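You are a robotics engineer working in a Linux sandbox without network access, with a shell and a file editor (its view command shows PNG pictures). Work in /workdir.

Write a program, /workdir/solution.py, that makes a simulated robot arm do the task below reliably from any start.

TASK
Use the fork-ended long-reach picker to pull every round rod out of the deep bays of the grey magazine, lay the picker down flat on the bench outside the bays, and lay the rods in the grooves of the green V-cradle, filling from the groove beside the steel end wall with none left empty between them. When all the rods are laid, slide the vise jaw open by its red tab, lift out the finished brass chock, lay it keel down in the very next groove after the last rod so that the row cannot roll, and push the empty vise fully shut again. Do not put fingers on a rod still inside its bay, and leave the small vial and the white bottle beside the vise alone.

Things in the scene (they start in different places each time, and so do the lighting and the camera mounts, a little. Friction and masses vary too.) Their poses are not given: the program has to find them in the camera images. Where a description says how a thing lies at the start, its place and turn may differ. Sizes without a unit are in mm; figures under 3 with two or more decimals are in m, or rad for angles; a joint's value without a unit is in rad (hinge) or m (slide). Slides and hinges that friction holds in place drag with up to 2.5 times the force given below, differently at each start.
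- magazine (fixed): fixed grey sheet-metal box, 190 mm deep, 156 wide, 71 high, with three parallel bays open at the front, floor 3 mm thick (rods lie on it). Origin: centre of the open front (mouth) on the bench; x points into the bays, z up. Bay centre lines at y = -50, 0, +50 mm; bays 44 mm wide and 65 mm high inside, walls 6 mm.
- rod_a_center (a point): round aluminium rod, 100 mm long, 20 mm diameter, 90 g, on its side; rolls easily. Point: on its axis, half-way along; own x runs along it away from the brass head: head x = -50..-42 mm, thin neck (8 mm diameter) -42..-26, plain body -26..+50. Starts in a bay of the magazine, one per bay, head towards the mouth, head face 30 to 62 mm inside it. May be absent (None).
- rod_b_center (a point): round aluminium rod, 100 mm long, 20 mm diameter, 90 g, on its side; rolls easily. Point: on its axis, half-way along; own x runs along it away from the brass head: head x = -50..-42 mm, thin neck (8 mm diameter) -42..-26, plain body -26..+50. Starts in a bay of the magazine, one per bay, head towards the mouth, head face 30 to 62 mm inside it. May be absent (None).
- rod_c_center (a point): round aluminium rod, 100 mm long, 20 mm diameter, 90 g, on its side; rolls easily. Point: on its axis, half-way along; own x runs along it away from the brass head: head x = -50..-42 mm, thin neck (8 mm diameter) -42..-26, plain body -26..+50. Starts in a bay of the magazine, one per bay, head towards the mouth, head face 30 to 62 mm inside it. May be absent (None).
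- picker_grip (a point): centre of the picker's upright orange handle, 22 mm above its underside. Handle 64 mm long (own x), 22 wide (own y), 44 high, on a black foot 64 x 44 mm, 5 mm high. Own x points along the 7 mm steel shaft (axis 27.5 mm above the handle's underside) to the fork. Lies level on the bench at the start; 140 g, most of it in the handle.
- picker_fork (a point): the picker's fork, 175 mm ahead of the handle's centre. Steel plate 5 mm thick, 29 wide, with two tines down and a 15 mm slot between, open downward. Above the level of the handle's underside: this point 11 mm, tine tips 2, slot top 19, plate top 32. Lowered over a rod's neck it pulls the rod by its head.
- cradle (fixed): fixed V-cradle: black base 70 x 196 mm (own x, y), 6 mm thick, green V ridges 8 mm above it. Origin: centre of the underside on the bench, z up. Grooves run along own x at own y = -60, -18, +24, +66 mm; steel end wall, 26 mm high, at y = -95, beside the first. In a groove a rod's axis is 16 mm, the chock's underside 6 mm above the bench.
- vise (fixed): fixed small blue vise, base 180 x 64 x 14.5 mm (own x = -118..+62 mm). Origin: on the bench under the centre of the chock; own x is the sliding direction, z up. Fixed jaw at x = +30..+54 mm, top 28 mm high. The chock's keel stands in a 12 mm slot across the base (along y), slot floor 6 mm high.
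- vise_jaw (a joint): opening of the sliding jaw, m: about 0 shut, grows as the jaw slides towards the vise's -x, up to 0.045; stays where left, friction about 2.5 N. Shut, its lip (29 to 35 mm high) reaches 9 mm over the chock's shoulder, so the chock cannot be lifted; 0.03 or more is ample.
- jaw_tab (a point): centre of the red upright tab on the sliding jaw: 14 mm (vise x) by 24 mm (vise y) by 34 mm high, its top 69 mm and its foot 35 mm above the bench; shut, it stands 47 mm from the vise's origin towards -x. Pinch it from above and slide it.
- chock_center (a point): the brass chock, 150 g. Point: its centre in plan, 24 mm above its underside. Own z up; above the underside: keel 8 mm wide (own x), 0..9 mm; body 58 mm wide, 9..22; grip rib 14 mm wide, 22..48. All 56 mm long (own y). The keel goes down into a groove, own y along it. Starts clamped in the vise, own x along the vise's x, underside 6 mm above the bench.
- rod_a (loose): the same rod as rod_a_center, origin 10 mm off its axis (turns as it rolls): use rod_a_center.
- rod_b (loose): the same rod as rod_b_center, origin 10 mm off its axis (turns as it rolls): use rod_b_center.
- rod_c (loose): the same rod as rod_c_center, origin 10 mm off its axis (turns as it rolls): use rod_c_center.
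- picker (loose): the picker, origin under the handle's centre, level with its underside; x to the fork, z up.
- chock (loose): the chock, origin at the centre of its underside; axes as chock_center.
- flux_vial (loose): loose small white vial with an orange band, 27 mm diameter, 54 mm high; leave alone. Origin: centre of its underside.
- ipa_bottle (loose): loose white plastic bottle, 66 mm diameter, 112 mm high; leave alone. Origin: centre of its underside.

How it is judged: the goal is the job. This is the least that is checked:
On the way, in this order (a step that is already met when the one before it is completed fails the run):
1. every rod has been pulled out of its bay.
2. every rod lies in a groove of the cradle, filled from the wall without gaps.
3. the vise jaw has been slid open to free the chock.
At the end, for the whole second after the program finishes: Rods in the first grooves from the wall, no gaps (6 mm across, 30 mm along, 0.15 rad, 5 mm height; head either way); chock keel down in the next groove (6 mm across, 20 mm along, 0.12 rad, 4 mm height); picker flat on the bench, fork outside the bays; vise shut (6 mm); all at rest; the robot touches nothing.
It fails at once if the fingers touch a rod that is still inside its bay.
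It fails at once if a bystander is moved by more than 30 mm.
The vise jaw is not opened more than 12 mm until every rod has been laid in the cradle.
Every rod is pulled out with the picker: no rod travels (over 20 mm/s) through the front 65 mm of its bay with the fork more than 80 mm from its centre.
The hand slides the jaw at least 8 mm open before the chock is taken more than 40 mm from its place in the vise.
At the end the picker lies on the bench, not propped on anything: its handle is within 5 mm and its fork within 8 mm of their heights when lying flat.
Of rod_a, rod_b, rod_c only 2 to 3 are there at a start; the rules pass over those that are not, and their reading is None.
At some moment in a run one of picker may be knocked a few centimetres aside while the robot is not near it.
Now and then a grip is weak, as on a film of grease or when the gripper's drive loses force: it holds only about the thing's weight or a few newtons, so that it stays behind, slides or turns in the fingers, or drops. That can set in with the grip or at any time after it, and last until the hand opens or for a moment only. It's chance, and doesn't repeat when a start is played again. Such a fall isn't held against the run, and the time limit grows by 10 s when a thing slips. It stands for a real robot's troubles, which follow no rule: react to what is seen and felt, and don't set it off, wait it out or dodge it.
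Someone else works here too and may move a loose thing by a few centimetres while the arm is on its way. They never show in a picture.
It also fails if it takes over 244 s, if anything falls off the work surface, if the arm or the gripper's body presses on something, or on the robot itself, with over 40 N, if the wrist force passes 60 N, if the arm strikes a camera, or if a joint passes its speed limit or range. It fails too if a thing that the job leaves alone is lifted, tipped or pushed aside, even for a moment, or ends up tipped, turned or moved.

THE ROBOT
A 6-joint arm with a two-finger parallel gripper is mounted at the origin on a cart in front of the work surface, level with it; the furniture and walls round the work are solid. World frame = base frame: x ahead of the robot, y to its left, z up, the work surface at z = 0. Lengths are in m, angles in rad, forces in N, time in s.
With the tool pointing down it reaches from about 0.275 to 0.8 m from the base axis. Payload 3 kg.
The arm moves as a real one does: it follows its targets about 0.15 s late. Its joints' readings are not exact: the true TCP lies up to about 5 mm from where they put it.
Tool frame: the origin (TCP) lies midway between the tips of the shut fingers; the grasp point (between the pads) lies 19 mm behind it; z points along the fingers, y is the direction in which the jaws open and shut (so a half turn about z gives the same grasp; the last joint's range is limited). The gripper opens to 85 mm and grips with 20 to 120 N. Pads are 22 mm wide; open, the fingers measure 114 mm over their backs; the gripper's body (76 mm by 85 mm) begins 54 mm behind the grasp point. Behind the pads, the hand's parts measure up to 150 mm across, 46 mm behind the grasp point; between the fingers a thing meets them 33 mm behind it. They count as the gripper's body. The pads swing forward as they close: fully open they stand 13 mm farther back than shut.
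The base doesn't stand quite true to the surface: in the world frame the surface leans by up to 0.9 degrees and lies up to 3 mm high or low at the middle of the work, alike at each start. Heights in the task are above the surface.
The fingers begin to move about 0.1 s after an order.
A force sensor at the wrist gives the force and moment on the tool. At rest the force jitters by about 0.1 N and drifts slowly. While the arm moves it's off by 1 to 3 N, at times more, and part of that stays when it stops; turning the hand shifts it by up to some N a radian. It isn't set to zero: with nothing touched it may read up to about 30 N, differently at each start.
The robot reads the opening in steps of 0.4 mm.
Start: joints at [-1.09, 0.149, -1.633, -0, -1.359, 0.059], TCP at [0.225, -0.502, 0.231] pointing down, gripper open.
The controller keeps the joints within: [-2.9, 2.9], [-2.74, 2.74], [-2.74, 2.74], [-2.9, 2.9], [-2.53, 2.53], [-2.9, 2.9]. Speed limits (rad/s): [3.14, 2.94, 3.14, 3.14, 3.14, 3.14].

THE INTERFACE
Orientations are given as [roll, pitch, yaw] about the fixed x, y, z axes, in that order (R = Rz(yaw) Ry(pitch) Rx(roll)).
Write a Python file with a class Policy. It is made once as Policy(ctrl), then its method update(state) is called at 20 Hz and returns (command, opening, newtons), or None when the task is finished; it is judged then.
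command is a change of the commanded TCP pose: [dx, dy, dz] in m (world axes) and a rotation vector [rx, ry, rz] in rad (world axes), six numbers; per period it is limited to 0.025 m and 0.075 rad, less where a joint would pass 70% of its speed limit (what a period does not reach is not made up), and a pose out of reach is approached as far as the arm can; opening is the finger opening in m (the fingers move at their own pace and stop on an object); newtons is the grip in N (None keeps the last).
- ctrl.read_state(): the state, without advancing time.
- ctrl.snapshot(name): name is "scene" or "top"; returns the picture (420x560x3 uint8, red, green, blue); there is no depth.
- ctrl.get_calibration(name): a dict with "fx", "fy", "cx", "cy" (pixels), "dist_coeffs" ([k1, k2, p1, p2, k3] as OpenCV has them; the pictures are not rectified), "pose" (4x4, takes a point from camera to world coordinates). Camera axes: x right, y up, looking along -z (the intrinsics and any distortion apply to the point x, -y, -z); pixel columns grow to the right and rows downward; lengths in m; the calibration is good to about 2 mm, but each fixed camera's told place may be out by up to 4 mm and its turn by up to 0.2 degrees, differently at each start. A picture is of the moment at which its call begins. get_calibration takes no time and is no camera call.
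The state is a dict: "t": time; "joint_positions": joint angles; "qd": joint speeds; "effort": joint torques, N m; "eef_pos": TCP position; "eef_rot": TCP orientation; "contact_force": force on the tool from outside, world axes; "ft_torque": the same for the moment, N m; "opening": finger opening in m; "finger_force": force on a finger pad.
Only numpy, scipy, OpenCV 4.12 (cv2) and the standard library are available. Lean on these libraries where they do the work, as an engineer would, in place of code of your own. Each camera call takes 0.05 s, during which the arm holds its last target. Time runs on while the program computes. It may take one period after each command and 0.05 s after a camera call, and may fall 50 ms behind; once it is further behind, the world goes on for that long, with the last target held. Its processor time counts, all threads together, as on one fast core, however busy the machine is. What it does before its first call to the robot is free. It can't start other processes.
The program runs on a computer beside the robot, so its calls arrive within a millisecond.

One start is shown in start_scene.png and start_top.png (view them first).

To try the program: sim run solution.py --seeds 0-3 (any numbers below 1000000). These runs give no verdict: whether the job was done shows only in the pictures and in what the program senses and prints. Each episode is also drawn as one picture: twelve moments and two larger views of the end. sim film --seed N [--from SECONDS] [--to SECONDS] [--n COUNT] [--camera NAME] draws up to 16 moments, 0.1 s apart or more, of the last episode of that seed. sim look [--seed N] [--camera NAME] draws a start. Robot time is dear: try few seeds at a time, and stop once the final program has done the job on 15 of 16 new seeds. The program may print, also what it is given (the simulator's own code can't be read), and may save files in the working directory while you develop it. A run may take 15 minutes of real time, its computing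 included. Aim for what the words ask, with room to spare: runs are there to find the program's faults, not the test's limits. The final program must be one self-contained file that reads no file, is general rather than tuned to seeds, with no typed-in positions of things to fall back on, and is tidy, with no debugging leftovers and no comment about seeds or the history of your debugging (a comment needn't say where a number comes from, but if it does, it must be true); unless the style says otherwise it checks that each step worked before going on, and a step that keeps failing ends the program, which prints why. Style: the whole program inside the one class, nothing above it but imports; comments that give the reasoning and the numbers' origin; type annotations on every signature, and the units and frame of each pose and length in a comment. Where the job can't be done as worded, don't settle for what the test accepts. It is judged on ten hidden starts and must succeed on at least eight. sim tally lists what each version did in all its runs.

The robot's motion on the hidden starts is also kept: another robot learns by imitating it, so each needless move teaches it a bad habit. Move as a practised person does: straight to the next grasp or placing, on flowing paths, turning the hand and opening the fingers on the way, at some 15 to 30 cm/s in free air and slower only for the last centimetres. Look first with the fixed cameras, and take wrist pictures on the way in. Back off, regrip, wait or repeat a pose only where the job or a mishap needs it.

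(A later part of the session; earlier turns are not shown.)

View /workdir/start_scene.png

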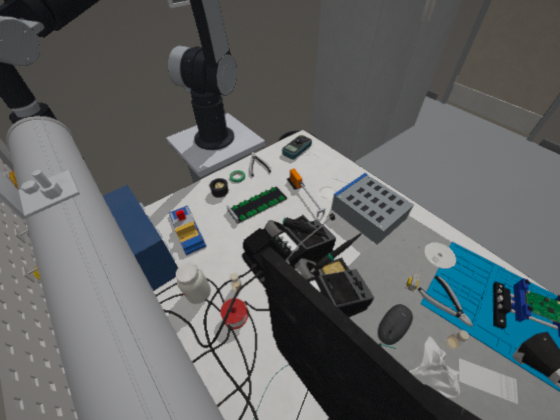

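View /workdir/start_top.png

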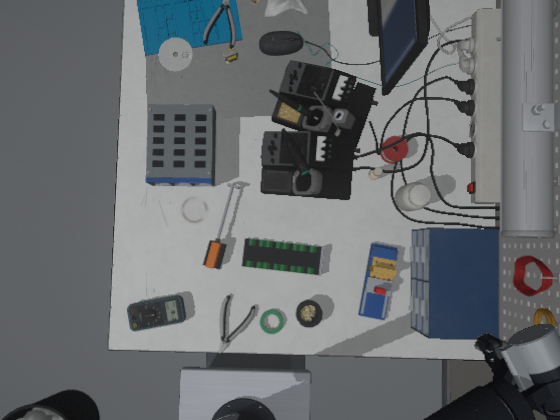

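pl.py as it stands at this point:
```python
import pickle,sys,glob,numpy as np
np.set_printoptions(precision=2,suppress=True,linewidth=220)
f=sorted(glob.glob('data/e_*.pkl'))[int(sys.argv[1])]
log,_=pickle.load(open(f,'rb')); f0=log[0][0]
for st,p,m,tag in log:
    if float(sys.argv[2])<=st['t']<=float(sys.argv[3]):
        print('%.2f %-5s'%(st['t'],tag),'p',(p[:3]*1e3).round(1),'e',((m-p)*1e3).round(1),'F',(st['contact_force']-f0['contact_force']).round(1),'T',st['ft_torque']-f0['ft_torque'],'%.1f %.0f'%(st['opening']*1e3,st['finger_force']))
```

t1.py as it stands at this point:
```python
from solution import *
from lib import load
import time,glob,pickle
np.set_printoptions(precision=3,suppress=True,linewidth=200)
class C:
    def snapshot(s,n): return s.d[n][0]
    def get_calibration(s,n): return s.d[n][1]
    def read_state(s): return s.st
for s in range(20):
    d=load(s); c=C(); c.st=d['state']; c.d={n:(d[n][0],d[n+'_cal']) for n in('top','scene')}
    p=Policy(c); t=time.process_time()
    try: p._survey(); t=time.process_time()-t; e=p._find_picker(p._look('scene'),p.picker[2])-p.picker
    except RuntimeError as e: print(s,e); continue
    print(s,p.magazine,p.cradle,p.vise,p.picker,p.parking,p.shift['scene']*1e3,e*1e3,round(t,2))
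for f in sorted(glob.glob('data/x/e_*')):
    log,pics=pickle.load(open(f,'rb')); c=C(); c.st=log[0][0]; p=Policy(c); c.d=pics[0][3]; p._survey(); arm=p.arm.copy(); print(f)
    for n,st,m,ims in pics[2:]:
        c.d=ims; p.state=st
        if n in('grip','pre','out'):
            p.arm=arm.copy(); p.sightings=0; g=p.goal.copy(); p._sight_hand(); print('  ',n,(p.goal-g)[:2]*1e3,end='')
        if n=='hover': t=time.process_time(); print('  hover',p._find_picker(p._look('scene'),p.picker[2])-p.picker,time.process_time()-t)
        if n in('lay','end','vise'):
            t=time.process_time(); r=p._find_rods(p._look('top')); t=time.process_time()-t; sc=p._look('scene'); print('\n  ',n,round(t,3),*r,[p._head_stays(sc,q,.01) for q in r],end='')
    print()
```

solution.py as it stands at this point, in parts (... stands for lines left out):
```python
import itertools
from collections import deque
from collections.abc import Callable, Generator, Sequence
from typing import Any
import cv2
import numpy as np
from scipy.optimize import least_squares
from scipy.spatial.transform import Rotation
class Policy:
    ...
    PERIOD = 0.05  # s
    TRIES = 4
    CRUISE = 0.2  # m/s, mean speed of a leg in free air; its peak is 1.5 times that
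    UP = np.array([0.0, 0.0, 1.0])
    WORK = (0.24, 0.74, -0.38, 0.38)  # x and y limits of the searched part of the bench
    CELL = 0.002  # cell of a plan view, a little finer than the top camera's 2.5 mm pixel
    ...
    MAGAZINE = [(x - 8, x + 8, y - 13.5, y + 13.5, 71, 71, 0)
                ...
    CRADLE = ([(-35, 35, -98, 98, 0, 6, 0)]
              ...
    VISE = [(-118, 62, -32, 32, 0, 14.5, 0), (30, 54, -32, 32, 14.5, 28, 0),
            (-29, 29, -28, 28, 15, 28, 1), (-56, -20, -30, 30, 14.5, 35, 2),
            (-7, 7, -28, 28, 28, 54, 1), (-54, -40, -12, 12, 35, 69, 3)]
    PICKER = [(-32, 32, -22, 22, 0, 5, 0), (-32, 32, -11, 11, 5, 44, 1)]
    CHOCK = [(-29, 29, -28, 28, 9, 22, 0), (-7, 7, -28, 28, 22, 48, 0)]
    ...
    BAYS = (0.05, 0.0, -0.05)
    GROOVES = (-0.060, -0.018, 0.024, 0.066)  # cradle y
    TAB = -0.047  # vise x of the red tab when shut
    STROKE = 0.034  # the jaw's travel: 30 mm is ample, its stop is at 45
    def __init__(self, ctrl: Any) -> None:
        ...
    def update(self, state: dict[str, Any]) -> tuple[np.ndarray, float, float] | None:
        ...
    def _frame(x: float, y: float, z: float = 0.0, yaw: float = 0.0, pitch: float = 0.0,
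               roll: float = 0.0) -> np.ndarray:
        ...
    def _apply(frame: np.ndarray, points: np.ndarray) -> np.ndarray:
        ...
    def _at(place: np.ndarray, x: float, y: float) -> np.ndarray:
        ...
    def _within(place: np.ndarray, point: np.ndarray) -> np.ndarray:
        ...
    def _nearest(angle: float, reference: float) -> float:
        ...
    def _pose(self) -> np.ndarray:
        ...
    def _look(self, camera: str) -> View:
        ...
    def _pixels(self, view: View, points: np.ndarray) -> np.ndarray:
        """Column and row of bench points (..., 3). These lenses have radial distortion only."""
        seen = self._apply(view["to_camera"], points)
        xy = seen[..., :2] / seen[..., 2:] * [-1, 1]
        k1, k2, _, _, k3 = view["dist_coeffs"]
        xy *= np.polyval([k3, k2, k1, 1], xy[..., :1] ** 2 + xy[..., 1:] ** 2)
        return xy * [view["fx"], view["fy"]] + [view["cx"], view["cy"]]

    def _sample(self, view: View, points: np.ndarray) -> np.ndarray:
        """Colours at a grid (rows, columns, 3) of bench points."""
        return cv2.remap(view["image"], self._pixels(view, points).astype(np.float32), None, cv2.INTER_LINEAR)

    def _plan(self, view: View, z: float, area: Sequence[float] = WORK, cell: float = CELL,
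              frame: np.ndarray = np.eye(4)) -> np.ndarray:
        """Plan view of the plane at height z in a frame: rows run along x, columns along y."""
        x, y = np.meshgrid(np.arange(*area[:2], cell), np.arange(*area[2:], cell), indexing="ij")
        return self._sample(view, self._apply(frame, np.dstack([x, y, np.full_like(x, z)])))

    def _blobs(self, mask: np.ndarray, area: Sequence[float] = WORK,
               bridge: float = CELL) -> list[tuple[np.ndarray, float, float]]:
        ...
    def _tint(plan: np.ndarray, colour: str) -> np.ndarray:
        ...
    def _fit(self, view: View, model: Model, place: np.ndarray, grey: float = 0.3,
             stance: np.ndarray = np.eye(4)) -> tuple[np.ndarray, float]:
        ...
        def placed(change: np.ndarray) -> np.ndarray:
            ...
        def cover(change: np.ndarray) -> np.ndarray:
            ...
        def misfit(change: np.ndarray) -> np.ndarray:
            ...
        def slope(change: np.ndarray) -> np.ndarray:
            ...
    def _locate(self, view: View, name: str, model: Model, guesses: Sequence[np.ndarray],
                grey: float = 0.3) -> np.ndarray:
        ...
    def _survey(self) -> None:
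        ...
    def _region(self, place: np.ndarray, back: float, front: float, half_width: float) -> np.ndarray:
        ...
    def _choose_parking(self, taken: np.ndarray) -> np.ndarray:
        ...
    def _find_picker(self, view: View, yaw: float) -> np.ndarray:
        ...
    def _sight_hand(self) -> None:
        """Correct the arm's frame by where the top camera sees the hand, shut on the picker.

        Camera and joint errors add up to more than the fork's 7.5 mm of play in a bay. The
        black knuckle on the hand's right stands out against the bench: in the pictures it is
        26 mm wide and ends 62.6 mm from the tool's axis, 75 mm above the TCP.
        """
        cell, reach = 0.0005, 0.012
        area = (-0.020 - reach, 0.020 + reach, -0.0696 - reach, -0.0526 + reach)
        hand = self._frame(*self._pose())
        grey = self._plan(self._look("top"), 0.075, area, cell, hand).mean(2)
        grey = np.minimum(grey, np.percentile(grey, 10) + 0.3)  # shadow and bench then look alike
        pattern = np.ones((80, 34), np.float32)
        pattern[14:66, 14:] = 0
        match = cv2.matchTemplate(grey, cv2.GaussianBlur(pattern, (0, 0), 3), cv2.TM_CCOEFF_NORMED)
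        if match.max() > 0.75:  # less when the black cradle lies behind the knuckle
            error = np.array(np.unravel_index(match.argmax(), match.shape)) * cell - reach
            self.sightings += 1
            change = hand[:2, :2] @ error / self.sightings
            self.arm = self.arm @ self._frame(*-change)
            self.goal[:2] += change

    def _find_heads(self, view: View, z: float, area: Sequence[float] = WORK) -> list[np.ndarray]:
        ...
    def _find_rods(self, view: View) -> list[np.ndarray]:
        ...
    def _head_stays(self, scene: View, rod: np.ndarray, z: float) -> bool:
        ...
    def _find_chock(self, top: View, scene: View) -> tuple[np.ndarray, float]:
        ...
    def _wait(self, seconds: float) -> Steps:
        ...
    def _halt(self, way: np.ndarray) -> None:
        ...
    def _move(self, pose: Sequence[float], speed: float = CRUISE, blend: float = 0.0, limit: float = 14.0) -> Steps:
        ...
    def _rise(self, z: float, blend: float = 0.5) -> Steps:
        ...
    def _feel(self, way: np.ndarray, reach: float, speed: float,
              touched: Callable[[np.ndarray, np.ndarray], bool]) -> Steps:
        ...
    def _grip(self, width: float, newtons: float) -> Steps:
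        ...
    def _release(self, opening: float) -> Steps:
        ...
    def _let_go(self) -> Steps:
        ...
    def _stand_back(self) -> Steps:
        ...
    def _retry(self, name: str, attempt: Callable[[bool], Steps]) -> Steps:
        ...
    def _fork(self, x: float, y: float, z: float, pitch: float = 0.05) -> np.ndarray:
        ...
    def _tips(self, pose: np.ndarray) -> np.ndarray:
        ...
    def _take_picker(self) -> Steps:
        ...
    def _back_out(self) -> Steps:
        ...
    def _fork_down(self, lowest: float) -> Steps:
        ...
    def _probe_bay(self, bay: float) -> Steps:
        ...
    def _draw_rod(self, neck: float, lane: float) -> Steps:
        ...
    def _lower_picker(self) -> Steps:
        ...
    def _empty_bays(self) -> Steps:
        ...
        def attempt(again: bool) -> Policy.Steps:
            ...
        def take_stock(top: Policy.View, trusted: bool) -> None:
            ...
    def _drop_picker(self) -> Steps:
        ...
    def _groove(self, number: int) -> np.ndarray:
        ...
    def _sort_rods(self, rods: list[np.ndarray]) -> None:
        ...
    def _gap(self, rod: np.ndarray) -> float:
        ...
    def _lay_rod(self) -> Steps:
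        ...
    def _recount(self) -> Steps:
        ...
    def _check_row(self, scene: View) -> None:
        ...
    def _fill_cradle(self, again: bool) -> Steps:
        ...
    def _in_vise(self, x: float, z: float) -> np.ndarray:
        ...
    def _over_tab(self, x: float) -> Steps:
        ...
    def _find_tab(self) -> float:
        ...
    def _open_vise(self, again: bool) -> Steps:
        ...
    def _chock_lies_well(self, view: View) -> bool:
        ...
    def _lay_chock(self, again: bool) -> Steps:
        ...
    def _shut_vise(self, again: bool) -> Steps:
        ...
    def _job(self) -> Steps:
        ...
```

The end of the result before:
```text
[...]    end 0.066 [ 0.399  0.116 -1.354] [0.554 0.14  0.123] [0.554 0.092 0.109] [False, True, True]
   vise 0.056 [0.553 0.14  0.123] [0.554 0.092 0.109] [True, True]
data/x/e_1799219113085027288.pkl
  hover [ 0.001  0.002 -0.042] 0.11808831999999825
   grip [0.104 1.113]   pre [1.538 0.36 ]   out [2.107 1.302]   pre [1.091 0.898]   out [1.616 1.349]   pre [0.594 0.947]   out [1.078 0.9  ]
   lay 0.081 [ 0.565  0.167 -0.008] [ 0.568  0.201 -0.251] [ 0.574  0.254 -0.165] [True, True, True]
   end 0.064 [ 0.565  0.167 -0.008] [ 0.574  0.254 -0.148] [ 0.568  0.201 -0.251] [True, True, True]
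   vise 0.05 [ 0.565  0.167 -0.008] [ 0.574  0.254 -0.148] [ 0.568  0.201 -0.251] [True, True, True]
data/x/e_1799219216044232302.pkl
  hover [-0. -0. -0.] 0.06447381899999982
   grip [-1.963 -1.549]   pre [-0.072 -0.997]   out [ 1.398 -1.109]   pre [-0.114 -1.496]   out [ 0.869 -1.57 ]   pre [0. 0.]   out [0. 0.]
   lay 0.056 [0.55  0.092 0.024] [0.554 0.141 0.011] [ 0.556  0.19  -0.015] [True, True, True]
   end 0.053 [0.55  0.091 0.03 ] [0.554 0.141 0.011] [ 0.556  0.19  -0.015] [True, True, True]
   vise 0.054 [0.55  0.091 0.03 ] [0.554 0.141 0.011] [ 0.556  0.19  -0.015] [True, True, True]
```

```bash
cd /workdir; python3 - <<'E'
s=open('solution.py').read()
a=s.index('        seen = self._apply(view["to_camera"], points)'); b=s.index('    def _sample')
s=s[:a]+'''        x, y, z = np.float32(view["to_camera"][:3, :3] @ points.reshape(-1, 3).T + view["to_camera"][:3, 3:])
        x, y = -x / z, y / z
        k1, k2, _, _, k3 = map(float, view["dist_coeffs"])
        r2 = x * x + y * y
        bulge = 1 + r2 * (k1 + r2 * (k2 + r2 * k3))
        pixels = np.stack([view["fx"] * bulge * x + view["cx"], view["fy"] * bulge * y + view["cy"]], -1)
        return pixels.reshape(*points.shape[:-1], 2)

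'''+s[b:]
s=s.replace('''        x, y = np.meshgrid(np.arange(*area[:2], cell), np.arange(*area[2:], cell), indexing="ij")
        return self._sample(view, self._apply(frame, np.dstack([x, y, np.full_like(x, z)])))''','''        x, y = np.meshgrid(np.arange(*area[:2], cell), np.arange(*area[2:], cell), indexing="ij")
        return self._sample(view | {"to_camera": view["to_camera"] @ frame}, np.dstack([x, y, np.full_like(x, z)]))''')
a=s.index('        26 mm wide and ends 62.6'); b=s.index('            self.sightings += 1')
s=s[:a]+'''        26 mm wide, 90 mm above the TCP, and ends 62.6 mm from the tool's axis, 75 mm above it.
        """
        cell, reach = 0.0005, 0.012
        area = (-0.020 - reach, 0.020 + reach, -0.0696 - reach, -0.0526 + reach)
        pattern = np.ones((80, 34), np.float32)
        pattern[14:66, 14:] = 0
        pattern = cv2.GaussianBlur(pattern, (0, 0), 3)
        hand, top = self._frame(*self._pose()), self._look("top")
        error, quality = np.zeros(2), 1.0  # in the hand's frame
        for axis, z in enumerate((0.090, 0.075)):
            grey = self._plan(top, z, area, cell, hand).mean(2)
            grey = cv2.morphologyEx(grey, cv2.MORPH_OPEN, np.ones((33, 5)))  # blots out the shiny link
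            grey = np.minimum(grey, np.percentile(grey, 15) + 0.3)  # shadow and bench then look alike
            match = cv2.matchTemplate(grey, pattern, cv2.TM_CCOEFF_NORMED)
            error[axis] = np.unravel_index(match.argmax(), match.shape)[axis] * cell - reach
            quality = min(quality, match.max())
        if quality > 0.85:  # less when the black cradle lies behind the knuckle
'''+s[b:]
open('solution.py','w').write(s)
E
sed -i 's/range(20)/range(2)/' t1.py; sed 's/        if quality > 0.85:/        print(" q%.2f"%quality,end="")\n&/' solution.py > sol_t.py; sed 's/from solution/from sol_t/' t1.py > t2.py; OMP_NUM_THREADS=1 python3 t2.py | grep -v "end\|vise"
cat > harness.py <<'E'


import pickle, time, os
class Policy(Policy):
    POST = True
    def __init__(s, ctrl):
        s._dir='/workdir/data/run/%d'%time.time_ns(); os.makedirs(s._dir); s._log=[]; s._n=0
        np.set_printoptions(precision=1,suppress=True)
        class C:
            def read_state(c): return ctrl.read_state()
            def get_calibration(c,n): return ctrl.get_calibration(n)
            def snapshot(c,n):
                im=ctrl.snapshot(n); s._n+=1
                pickle.dump((n,im,ctrl.get_calibration(n),s.state,s.arm,dict(s.shift),s._tag()),open(s._dir+'/p%03d.pkl'%s._n,'wb')); return im
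        super().__init__(C()); s._f=open(s._dir+'/log.pkl','wb'); print(s._dir)
    def _tag(s):
        import sys; f=sys._getframe(); n=[]
        while f: n.append(f.f_code.co_name); f=f.f_back
        return '/'.join(x for x in n[2:5])
    def update(s,st):
        r=super().update(st); g=s.job; n=[]
        while g is not None and g.gi_frame is not None: n.append('%s:%d'%(g.gi_code.co_name,g.gi_frame.f_lineno)); g=g.gi_yieldfrom
        n=[x for x in n if x.split(':')[0] not in('_move','_wait','_rise','_feel','_grip','_release')]
        pickle.dump((st,s._pose(),s._apply(np.linalg.inv(s.arm),s.sent[0]),s.idle_force.copy(),n[-1] if n else ''),s._f); s._f.flush()
        return r
    def _sight_hand(s):
        g=s.goal.copy(); super()._sight_hand(); print('sight',(s.goal-g)[:2]*1e3,end='; ')
    def _feel(s,way,*a):
        r=yield from super()._feel(way,*a)
        if r is None: print('-',end='; ')
        elif s.held==0.022: print('tips',s._tips(r)*1e3,end='; ')
        else: print('feel',r[:3]*1e3,s._within(s.vise,r)*1e3,end='; ')
        return r
    def _find_tab(s):
        r=super()._find_tab(); print('tab %.1f'%(r*1e3),end='; '); return r
    def _chock_lies_well(s,v):
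        g=s._groove(s.count); p,q=s._fit(v,s.CHOCK,g+[0,0,np.pi/2],.3,s._frame(0,0,.006)); print('chock',s._within(g,p)*1e3,'%.3f q%.2f'%(p[2]-np.pi/2-g[2],q),end='; ')
        return super()._chock_lies_well(v)
    def _job(s):
        yield from super()._job()
        print('T',round(s.state['t'],1))
        if s.POST:
            yield from s._stand_back(); top=s._look('top'); s._chock_lies_well(top)
            for r in s._find_rods(top): print('rod',s._within(s.cradle,r)*1e3,'%.2f'%(r[2]-s.cradle[2]),end='; ')
            print()
E
cat > go.sh <<'E'
#!/bin/bash
cd /workdir; cat solution.py harness.py $2 > dev.py; sim run dev.py --seeds $1
E
chmod +x go.sh
```

```text
0 [ 0.631  0.149 -0.151] [ 0.422 -0.128  0.118] [ 0.445 -0.324 -0.075] [0.427 0.101 0.352] [ 0.407  0.101 -0.751] [-8.207  3.886] [ 0.034  2.701 11.484] 1.12
1 [0.626 0.132 0.018] [ 0.428 -0.04   0.01 ] [ 0.477 -0.235  0.121] [ 0.412  0.12  -0.047] [0.407 0.218 0.418] [ 5.88  -6.439] [  0.969  -0.388 -32.928] 1.02
data/x/e_1799219070135997818.pkl
  hover [-0.01   0.02  -0.022] 0.12524588000000048
 q0.95   grip [ 0.936 -4.65 ] q0.93   pre [ 0.862 -3.536] q0.97   out [-0.101 -2.498] q0.95   pre [ 0.835 -4.037] q0.97   out [ 0.371 -3.017] q0.95   pre [ 0.795 -5.036] q0.96   out [ 0.351 -3.517]
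   lay 0.05 [0.572 0.067 0.03 ] [0.574 0.116 0.037] [0.576 0.166 0.023] [True, True, True]
data/x/e_1799219070136070708.pkl
  hover [-0.003  0.001 -0.02 ] 0.08510549000000012
 q0.97   grip [-4.507  1.392] q0.97   pre [-2.837  1.387] q0.98   out [-2.727  1.884] q0.97   pre [-3.328  1.463] q0.97   out [-2.794  1.389] q0.97   pre [-3.89   1.034] q0.97   out [-2.861  0.893]
   lay 0.049 [ 0.587  0.161 -0.102] [ 0.581  0.113 -0.063] [ 0.593  0.211 -0.073] [True, True, True]
data/x/e_1799219070136692458.pkl
  hover [ 0.018 -0.008 -0.   ] 0.08038121699999934
 q0.95   grip [1.65  1.236] q0.97   pre [3.3   2.082]
data/x/e_1799219070141633858.pkl
  hover [ 0.002  0.    -0.009] 0.089323331000001
 q0.94   grip [-2.781  5.614] q0.98   pre [-3.649  5.907] q0.96   pre [-3.118  5.431] q0.98   out [-2.58   4.941] q0.39   pre [0. 0.] q0.97   out [-2.568  4.441]
   lay 0.028 [0.553 0.14  0.123] [0.554 0.092 0.109] [True, True]
data/x/e_1799219113085027288.pkl
  hover [ 0.001  0.002 -0.028] 0.06848630999999905
 q0.98   grip [-0.543  1.398] q0.95   pre [0.635 1.448] q0.96   out [0.684 1.943] q0.96   pre [0.643 1.444] q0.97   out [0.636 1.445] q0.96   pre [0.097 0.995] q0.97   out [0.146 1.493]
   lay 0.039 [ 0.565  0.167 -0.008] [ 0.568  0.201 -0.251] [ 0.574  0.254 -0.165] [True, True, True]
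data/x/e_1799219216044232302.pkl
  hover [-0.     0.    -0.002] 0.07593126000000083
 q0.98   grip [-0.384 -1.45 ] q0.96   pre [0. 0.] q0.78   out [0. 0.] q0.97   pre [-0.076 -0.997] q0.97   out [-0.567 -0.96 ] q0.89   pre [0. 0.] q0.78   out [0. 0.]
   lay 0.054 [0.55  0.092 0.024] [0.554 0.141 0.011] [ 0.556  0.19  -0.015] [True, True, True]
```

```bash
cd /workdir; sed -i 's/if quality > 0.85:/if quality > 0.9:/' solution.py; time ./go.sh 1-4
```

```text
seed 1: ran (66.25 s, 0.25 s of it while the program computed)
  peaks (forces smoothed over 0.04 s; joint_speed as a share of its limit): {'wrist_N': 37.31, 'joint_speed': 0.31}; upsets: ['picker knocked at 36.0 s']
  printed:
    /workdir/data/run/1799220025228856100
    sight [-3.2  5.7]; sight [-0.   0.2]; -; -; 8.6 s, emptying the bays: the picker has shifted in the fingers
    tips [-55.7 156.8   0.9]; sight [-0.4  0. ]; -; tips [95.7 49.9  2.1]; tips [82.7 -0.3  8.6]; -; tips [ 82.8 -50.2   8.6]; -; feel [427.6 -16.5  33.9] [-22.3 222.5]; chock [0.3 2. ] 0.028 q0.67; 55.2 s, laying the chock: the chock is not in its groove
    chock [-1.3 -0.8] -0.011 q0.79; feel [ 439.4 -239.6   45.5] [-37.5  -0.4]; tab -45.1; Done: 2 rods and the chock are in the cradle, and the vise is shut.
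    T 62.7
    chock [-1.3 -0.9] -0.012 q0.79; rod [ -0.4 -16.6] 0.02; rod [ -0.2 -60.1] -0.01; 
seed 2: ran (55.67 s, 0.42 s of it while the program computed)
  peaks (forces smoothed over 0.04 s; joint_speed as a share of its limit): {'wrist_N': 45.76, 'joint_speed': 0.44}; upsets: ['picker was moved 19 mm at 2.9 s', 'picker knocked at 41.0 s']
  printed:
    /workdir/data/run/1799220025529006553
    sight [2.1 1.4]; sight [0.6 0.4]; tips [84.8 49.9  8.5]; -; tips [85.2 -0.1  8.8]; -; -; tips [ 95.8 -50.1   2.1]; feel [466.9 -36.5  38.4] [ 23.7 191.7]; chock [-1.1  1.2] -0.008 q0.65; 44.4 s, laying the chock: the chock is not in its groove
    chock [-2.5 -0.8] -0.017 q0.73; feel [ 416.1 -232.6   43.8] [-37.2  -1.5]; tab -46.0; Done: 2 rods and the chock are in the cradle, and the vise is shut.
    T 52.1
    chock [-2.5 -0.8] -0.017 q0.73; rod [  1.  -61.2] -0.02; rod [ -0.5 -16.9] 0.03; 
seed 3: ran (59.54 s, 0.19 s of it while the program computed)
  peaks (forces smoothed over 0.04 s; joint_speed as a share of its limit): {'wrist_N': 37.51, 'joint_speed': 0.36}; upsets: ['picker was moved 25 mm at 2.2 s', 'picker knocked at 35.7 s']
  printed:
    /workdir/data/run/1799220025138484396
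    sight [ 1.  -4.6]; sight [-0.2  0.8]; tips [88.6 49.8  8.3]; -; tips [88.2 -0.2  8.7]; -; tips [ 89.  -50.3   8.5]; -; feel [448.8 -41.4  33.9] [-12.3 235.3]; chock [0.7 1.2] -0.016 q0.73; feel [ 418.7 -276.3   45.4] [-36.2  -0.2]; tab -44.0; Done: 3 rods and the chock are in the cradle, and the vise is shut.
    T 55.9
    chock [-2.2  0.6] 0.007 q0.77; rod [-0.5 25.5] 0.03; rod [ -0.2 -18.5] -0.00; rod [  0.9 -61.4] -0.02; 
seed 4: ran (59.57 s, 0.37 s of it while the program computed)
  peaks (forces smoothed over 0.04 s; joint_speed as a share of its limit): {'wrist_N': 38.99, 'joint_speed': 0.43}
  printed:
    /workdir/data/run/1799220025824884685
    sight [-4.5  1.4]; sight [ 0.7 -0.1]; tips [85.2 49.9  8.8]; -; tips [85.8 -0.2  8.5]; -; tips [ 86.  -50.2   8.6]; -; feel [474.8 -25.6  33.9] [ 38.2 246.4]; chock [-1.   0.4] -0.023 q0.80; feel [ 427.8 -278.9   45.5] [-35.6  -0.4]; tab -47.3; Done: 3 rods and the chock are in the cradle, and the vise is shut.
    T 56.1
    chock [-2.1  0.3] -0.011 q0.73; rod [-1.4 24.5] 0.02; rod [ -1.3 -59.8] 0.00; rod [ -0.4 -17.8] 0.00; 
seed 1 drawn, picture: /workdir/pics/film_36_1.png
seed 2 drawn, picture: /workdir/pics/film_36_2.png
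seed 3 drawn, picture: /workdir/pics/film_36_3.png
seed 4 drawn, picture: /workdir/pics/film_36_4.png
4 run

real	4m59.253s
user	0m0.126s
sys	0m0.065s
```

```bash
cd /workdir; cat > pl.py <<'E'
import pickle,sys,glob,numpy as np
np.set_printoptions(precision=1,suppress=True,linewidth=220)
def read(d):
    f=open(glob.glob('/workdir/data/run/*%s/log.pkl'%d)[0],'rb'); L=[]
    try:
        while 1: L.append(pickle.load(f))
    except EOFError: return L
if __name__=='__main__':
  L=read(sys.argv[1])
  if len(sys.argv)==2:
    import itertools
    for tag,g in itertools.groupby(L,lambda r:r[4]):
        g=list(g); F=np.array([r[0]['contact_force']-r[3] for r in g]); k=np.linalg.norm(F,axis=1).argmax()
        print('%.2f %.2f %-20s'%(g[0][0]['t'],g[-1][0]['t']-g[0][0]['t']+.05,tag),g[-1][1][:3]*1e3,'F',F[k] if np.linalg.norm(F[k])>5 else '')
  else:
    for st,m,c,f,tag in L:
        if float(sys.argv[2])<=st['t']<=float(sys.argv[3]): print('%.2f %-18s'%(st['t'],tag),m*1e3,'c-m',(c-m[:3])*1e3,'F',st['contact_force']-f,'T',(st['ft_torque']-L[0][0]['ft_torque'])*10,'%.1f %.0f'%(st['opening']*1e3,st['finger_force']))
E
python3 pl.py 529006553; python3 pl.py 228856100 7.6 8.9
```

View /workdir/pics/film_36_3.png

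```text
0.00 3.50 _take_picker:567     [416.   78.6  94. ] F 
3.50 0.30 _take_picker:572     [428.9 106.7  85.7] F 
3.80 0.65 _take_picker:573     [449.7 107.5  26.3] F 
4.45 0.50 _take_picker:574     [448.2 106.6  10.7] F [-3.  -2.3  7.1]
4.95 0.25 _back_out:587        [450.4 108.1  10.7] F [-0.9  1.8 17.2]
5.20 0.50 _probe_bay:605       [438.2 128.4  37.4] F 
5.70 0.35 _probe_bay:606       [439.1 183.7  39.1] F 
6.05 0.10 _probe_bay:608       [441.8 186.3  32.8] F 
6.15 0.30 _probe_bay:610       [449.4 190.5  26.3] F 
6.45 0.70 _probe_bay:611       [510.4 185.7  26.1] F 
7.15 0.70 _probe_bay:613       [543.6 179.3  26.2] F 
7.85 0.30 attempt:674          [544.1 178.7  26.6] F [-7.7  1.   1.5]
8.15 0.30 _draw_rod:626        [543.  178.   45.6] F 
8.45 0.95 _fork_down:594       [563.  176.9  25.4] F 
9.40 0.90 _draw_rod:636        [483.5 181.8  21.8] F 
10.30 0.70 _draw_rod:637        [368.2 202.4  37.8] F 
11.00 0.15 _draw_rod:638        [355.7 204.7  41.1] F 
11.15 0.30 _draw_rod:639        [352.3 205.4  43.9] F 
11.45 0.50 _probe_bay:605       [373.6 186.8  61.1] F 
11.95 0.40 _probe_bay:606       [431.4 145.3  41. ] F 
12.35 0.30 _probe_bay:610       [441.9 142.1  25.4] F 
12.65 0.70 _probe_bay:611       [504.6 134.4  26.3] F 
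13.35 0.70 _probe_bay:613       [536.9 129.7  26.2] F 
14.05 0.30 attempt:674          [537.8 129.2  26.7] F [-5.2  1.4  1.3]
14.35 0.30 _draw_rod:626        [536.3 128.9  45.9] F 
14.65 0.95 _fork_down:594       [556.8 127.1  25.4] F 
15.60 0.90 _draw_rod:636        [476.7 132.3  21.9] F 
16.50 0.70 _draw_rod:637        [361.3 152.9  37.8] F 
17.20 0.15 _draw_rod:638        [349.  155.1  41. ] F 
17.35 0.30 _draw_rod:639        [345.7 155.8  43.9] F 
17.65 0.50 _probe_bay:605       [367.3 137.6  61. ] F 
18.15 0.40 _probe_bay:606       [424.6  96.1  41.2] F 
18.55 0.30 _probe_bay:610       [435.   92.7  25.7] F 
18.85 0.70 _probe_bay:611       [498.1  84.8  26.3] F 
19.55 1.25 _probe_bay:613       [540.6  78.6  26.1] F 
20.80 0.40 _fork_down:594       [540.8  78.5  20.8] F 
21.20 0.10 _probe_bay:620       [542.   78.7  18.8] F 
21.30 0.70 _probe_bay:621       [459.8  84.2  29.5] F 
22.00 0.15 _lower_picker:644    [433.6  87.6  30.1] F 
22.15 0.75 _lower_picker:645    [419.6 188.8  57.2] F 
22.90 0.25 _lower_picker:646    [419.5 238.   54. ] F 
23.15 0.45 _lower_picker:648    [423.9 247.7  21.2] F 
23.60 0.10 attempt:678          [423.1 247.1  16.4] F 
23.70 0.20 attempt:679          [422.4 246.5  12.4] F 
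23.90 0.35 _lay_rod:753         [421.3 245.7  14.5] F 
24.25 0.80 _lay_rod:757         [502.9 172.7  64.2] F 
25.05 0.30 _lay_rod:760         [542.2 131.5  56.9] F 
25.35 0.50 _lay_rod:764         [550.1 123.8  14.5] F 
25.85 0.40 _lay_rod:765         [548.8 123.2   3.7] F [-0.3  1.7  9.7]
26.25 0.35 _lay_rod:769         [547.9 122.7   5.4] F [-0.7  1.3  8.7]
26.60 0.25 _lay_rod:771         [545.  121.5  42. ] F 
26.85 0.90 _lay_rod:772         [481.7 -47.3  57.4] F 
27.75 0.30 _lay_rod:773         [ 471.3 -111.7   54.9] F 
28.05 0.45 _lay_rod:774         [ 466.5 -120.2   16.9] F 
28.50 0.10 _lay_rod:775         [ 466.6 -120.2   13.3] F 
28.60 0.20 _lay_rod:776         [ 466.5 -120.5   11.1] F 
28.80 0.35 _lay_rod:753         [ 465.  -120.2   13.1] F 
29.15 0.55 _lay_rod:755         [472.3 -85.2  65.2] F 
29.70 0.55 _lay_rod:757         [525.9  90.2  66.4] F 
30.25 0.30 _lay_rod:760         [554.8 161.2  58.2] F 
30.55 0.50 _lay_rod:764         [556.8 172.3  14.7] F 
31.05 0.40 _lay_rod:765         [555.2 172.4   3.7] F [0.1 0.  9.4]
31.45 0.35 _lay_rod:769         [554.2 172.    5.3] F [-0.1  0.   8.3]
31.80 0.30 _lay_rod:771         [551.7 171.4  50.3] F 
32.10 0.80 _lay_rod:772         [484.4   7.9  57.8] F 
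32.90 0.30 _lay_rod:773         [471.7 -60.7  52.7] F 
33.20 0.45 _lay_rod:774         [467.  -77.2  17.1] F 
33.65 0.10 _lay_rod:775         [467.1 -78.   13.6] F [-1.2 -2.8  7.2]
33.75 0.20 _lay_rod:776         [467.3 -78.2  12.5] F [-2.8  4.2 46.8]
33.95 0.35 _over_tab:816        [464.7 -78.   13.3] F 
34.30 1.55 _over_tab:818        [ 413.  -211.5   85.5] F 
35.85 0.50 _open_vise:838       [ 408.2 -233.3   68. ] F 
36.35 0.40 _open_vise:839       [ 405.8 -231.9   45.7] F [-1.5  6.2 15.4]
36.75 0.70 _open_vise:840       [ 383.1 -233.    45.6] F [ 7.   9.7 32.4]
37.45 0.10 _open_vise:841       [ 377.9 -233.3   45.6] F [ 4.2  7.6 28. ]
37.55 0.20 _open_vise:844       [ 374.  -233.3   44.8] F [ 4.   7.8 27.4]
37.75 0.30 _lay_chock:867       [ 372.2 -233.4   45.7] F 
38.05 0.45 _lay_chock:868       [ 393.8 -236.9   87.3] F 
38.50 0.65 _lay_chock:874       [ 455.8 -232.    50. ] F 
39.15 0.45 _lay_chock:875       [ 453.7 -230.1   34.1] F [-3.2  2.2 23.4]
39.60 0.35 _lay_chock:879       [ 453.  -229.7   35.6] F [ 9.3  0.2 -4.9]
39.95 1.50 _lay_chock:880       [466.3 -68.3  77. ] F [13.4  0.8 -4.8]
41.45 0.25 _lay_chock:881       [468.3 -43.3  76.6] F 
41.70 0.50 _lay_chock:882       [467.2 -36.5  45.4] F 
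42.20 0.15 _lay_chock:883       [466.9 -36.4  39.5] F 
42.35 0.20 _lay_chock:884       [466.8 -36.4  38. ] F [-5.4  1.1 41.6]
42.55 0.25 _over_tab:816        [465.6 -36.4  38.2] F 
42.80 1.55 _over_tab:818        [ 390.7 -204.8   89.6] F 
44.35 0.20 _let_go:528          [ 380.9 -222.2   89.4] F 
44.55 0.20 _let_go:529          [ 375.1 -231.7   88.7] F 
44.75 0.20 _stand_back:533      [ 373.2 -233.1   86.6] F 
44.95 1.70 _stand_back:534      [298.5 -17.9 134. ] F 
46.65 0.40 _stand_back:535      [290.9  -1.2 131.3] F 
47.05 0.50 _recount:788         [290.1  -0.3 130.5] F 
47.55 0.05 _over_tab:816        [290.1  -0.3 130.5] F 
47.77 1.55 _over_tab:818        [ 359.4 -196.9   90.3] F 
49.32 0.45 _shut_vise:902       [ 373.3 -232.    71.2] F 
49.77 0.55 _shut_vise:904       [ 387.8 -234.    43.9] F [-5.7  1.7 -2.6]
50.32 0.85 _shut_vise:907       [ 416.1 -232.6   43.9] F [-7.9 -2.   3.5]
51.17 0.15 _shut_vise:909       [ 416.1 -232.6   43.8] F [-15.   -0.9   9. ]
51.32 0.60 _shut_vise:910       [ 406.1 -230.3   88.2] F [-11.6  -0.6   7.2]
51.92 0.20 _shut_vise:911       [ 408.  -231.4  108.6] F 
52.12 0.05 _stand_back:533      [ 408.1 -231.6  109.6] F 
52.22 1.70 _stand_back:534      [299.7 -15.4 132.9] F 
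53.92 0.40 _stand_back:535      [290.8  -0.8 131.2] F 
54.32 0.05                      [290.7  -0.7 131.1] F 
7.60 _probe_bay:613     [534.5 180.7  26.5  17.8  48.9] c-m [ 3.8  0.2 -0.6] F [ 0.1  0.1 -0.1] T [-0.3 -0.2 -0.6] 21.5 39
7.65 _probe_bay:613     [535.5 180.7  26.5  17.8  49. ] c-m [ 3.8  0.2 -0.6] F [ 0.  -0.1  0. ] T [-0.2 -0.2 -0.5] 21.5 39
7.70 _probe_bay:613     [536.5 180.7  26.5  17.8  49. ] c-m [ 3.7  0.2 -0.6] F [0. 0. 0.] T [-0.2 -0.4 -0.6] 21.5 39
7.75 _probe_bay:613     [537.5 180.7  26.5  17.8  49. ] c-m [ 3.7  0.2 -0.5] F [ 0.  -0.1  0.2] T [-0.2 -0.3 -0.6] 21.5 39
7.80 _probe_bay:613     [538.5 180.7  26.5  17.8  49. ] c-m [ 3.7  0.3 -0.5] F [0.  0.1 0.3] T [-0.3 -0.4 -0.5] 21.5 39
7.85 _probe_bay:613     [539.5 180.7  26.5  17.8  49. ] c-m [ 3.7  0.3 -0.5] F [ 0.   0.4 -0.2] T [-0.2 -0.3 -0.6] 21.5 39
7.90 _probe_bay:613     [540.5 180.8  26.5  17.8  49. ] c-m [ 2.7  0.3 -0.5] F [0.1 0.  0. ] T [-0.3 -0.2 -0.6] 21.5 39
7.95 _probe_bay:613     [541.6 180.8  26.5  17.8  49. ] c-m [ 1.7  0.2 -0.5] F [0.3 0.  0. ] T [-0.3 -0.3 -0.5] 21.5 39
8.00 _probe_bay:613     [542.5 180.8  26.4  17.8  48.9] c-m [ 0.8  0.2 -0.5] F [0. 0. 0.] T [-0.2 -0.5 -0.6] 21.5 39
8.05 _probe_bay:613     [543.1 180.8  26.4  17.7  48.9] c-m [ 0.2  0.2 -0.5] F [ 0.   0.  -0.3] T [-0.3 -0.5 -0.6] 21.5 39
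8.10 _fork_down:594     [543.3 180.8  26.3  17.7  49. ] c-m [-0.   0.3 -1.9] F [ 0.  -0.1  0. ] T [-0.4 -0.3 -0.6] 21.5 39
8.15 _fork_down:594     [543.3 180.7  26.3  17.7  49.1] c-m [-0.   0.3 -3.4] F [0. 0. 0.] T [-0.3 -0.4 -0.7] 21.5 39
8.20 _fork_down:594     [543.3 180.7  26.3  17.8  49.2] c-m [-0.   0.3 -4.9] F [0.  0.1 0. ] T [-0.2 -0.4 -0.5] 21.5 39
8.25 _fork_down:594     [543.1 180.7  25.9  17.8  49.8] c-m [ 0.1  0.3 -6. ] F [-0.2  0.   0. ] T [-0.2 -0.3 -0.6] 21.5 39
8.30 _fork_down:594     [542.8 180.5  25.1  17.8  51.2] c-m [ 0.5  0.5 -6.6] F [-0.2  0.   0.2] T [-0.3 -0.4 -0.5] 21.5 39
8.35 _fork_down:594     [542.3 180.4  23.9  17.8  53. ] c-m [ 0.9  0.7 -7. ] F [-0.1 -0.2 -0.1] T [-0.3 -0.3 -0.6] 21.5 39
8.40 _fork_down:594     [542.4 180.4  22.6  17.8  53.2] c-m [ 0.8  0.6 -5.7] F [ 0.2 -0.   0. ] T [-0.3 -0.2 -0.6] 21.5 39
8.45 _fork_down:594     [543.2 180.6  21.1  17.9  51.2] c-m [ 0.1  0.4 -4.2] F [ 0.3  0.1 -0.5] T [-0.2 -0.4 -0.5] 21.5 39
8.50 _fork_down:594     [543.9 180.9  19.8  17.9  49.5] c-m [-0.6  0.2 -2.9] F [ 0.  0. -0.] T [-0.3 -0.8 -0.5] 21.5 39
8.55 _fork_down:594     [544.1 181.   19.   17.8  48.9] c-m [-0.9  0.1 -2.1] F [-0.2  0.   0. ] T [-0.4 -0.7 -0.6] 21.5 39
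8.60 _back_out:587      [544.2 181.   18.6  17.9  48.7] c-m [-1.   0.  -1.7] F [-0.2  0.   0. ] T [-0.3 -0.6 -0.6] 21.5 39
8.65 _back_out:587      [544.4 181.   18.5  17.9  48.3] c-m [-2.  -0.  -1.6] F [ 0.  -0.1  0. ] T [-0.3 -0.5 -0.6] 21.5 39
8.70 _back_out:587      [544.5 181.1  18.5  17.9  47.8] c-m [-4.5 -0.1 -1.4] F [0. 0. 0.] T [-0.2 -0.3 -0.6] 21.5 39
8.75 _back_out:587      [544.7 181.1  18.5  17.9  47.4] c-m [-8.4 -0.2 -1.1] F [0. 0. 0.] T [-0.3 -0.3 -0.6] 21.5 39
8.80 _back_out:587      [544.6 181.1  18.3  17.9  47.2] c-m [-13.3  -0.3  -0.5] F [0.4 0.1 0.5] T [-0.  -1.2 -0.5] 21.5 39
8.85 _back_out:587      [542.9 180.5  16.7  17.8  49.3] c-m [-17.7   0.2   1.5] F [ 0.6 -0.1  0. ] T [ 0.1 -1.3 -0.6] 21.5 39
8.90 _back_out:587      [539.4 179.1  14.8  17.7  52.7] c-m [-21.1   1.4   3.9] F [-0.   0.  -1.2] T [-0.  -1.3 -0.6] 21.5 38
```

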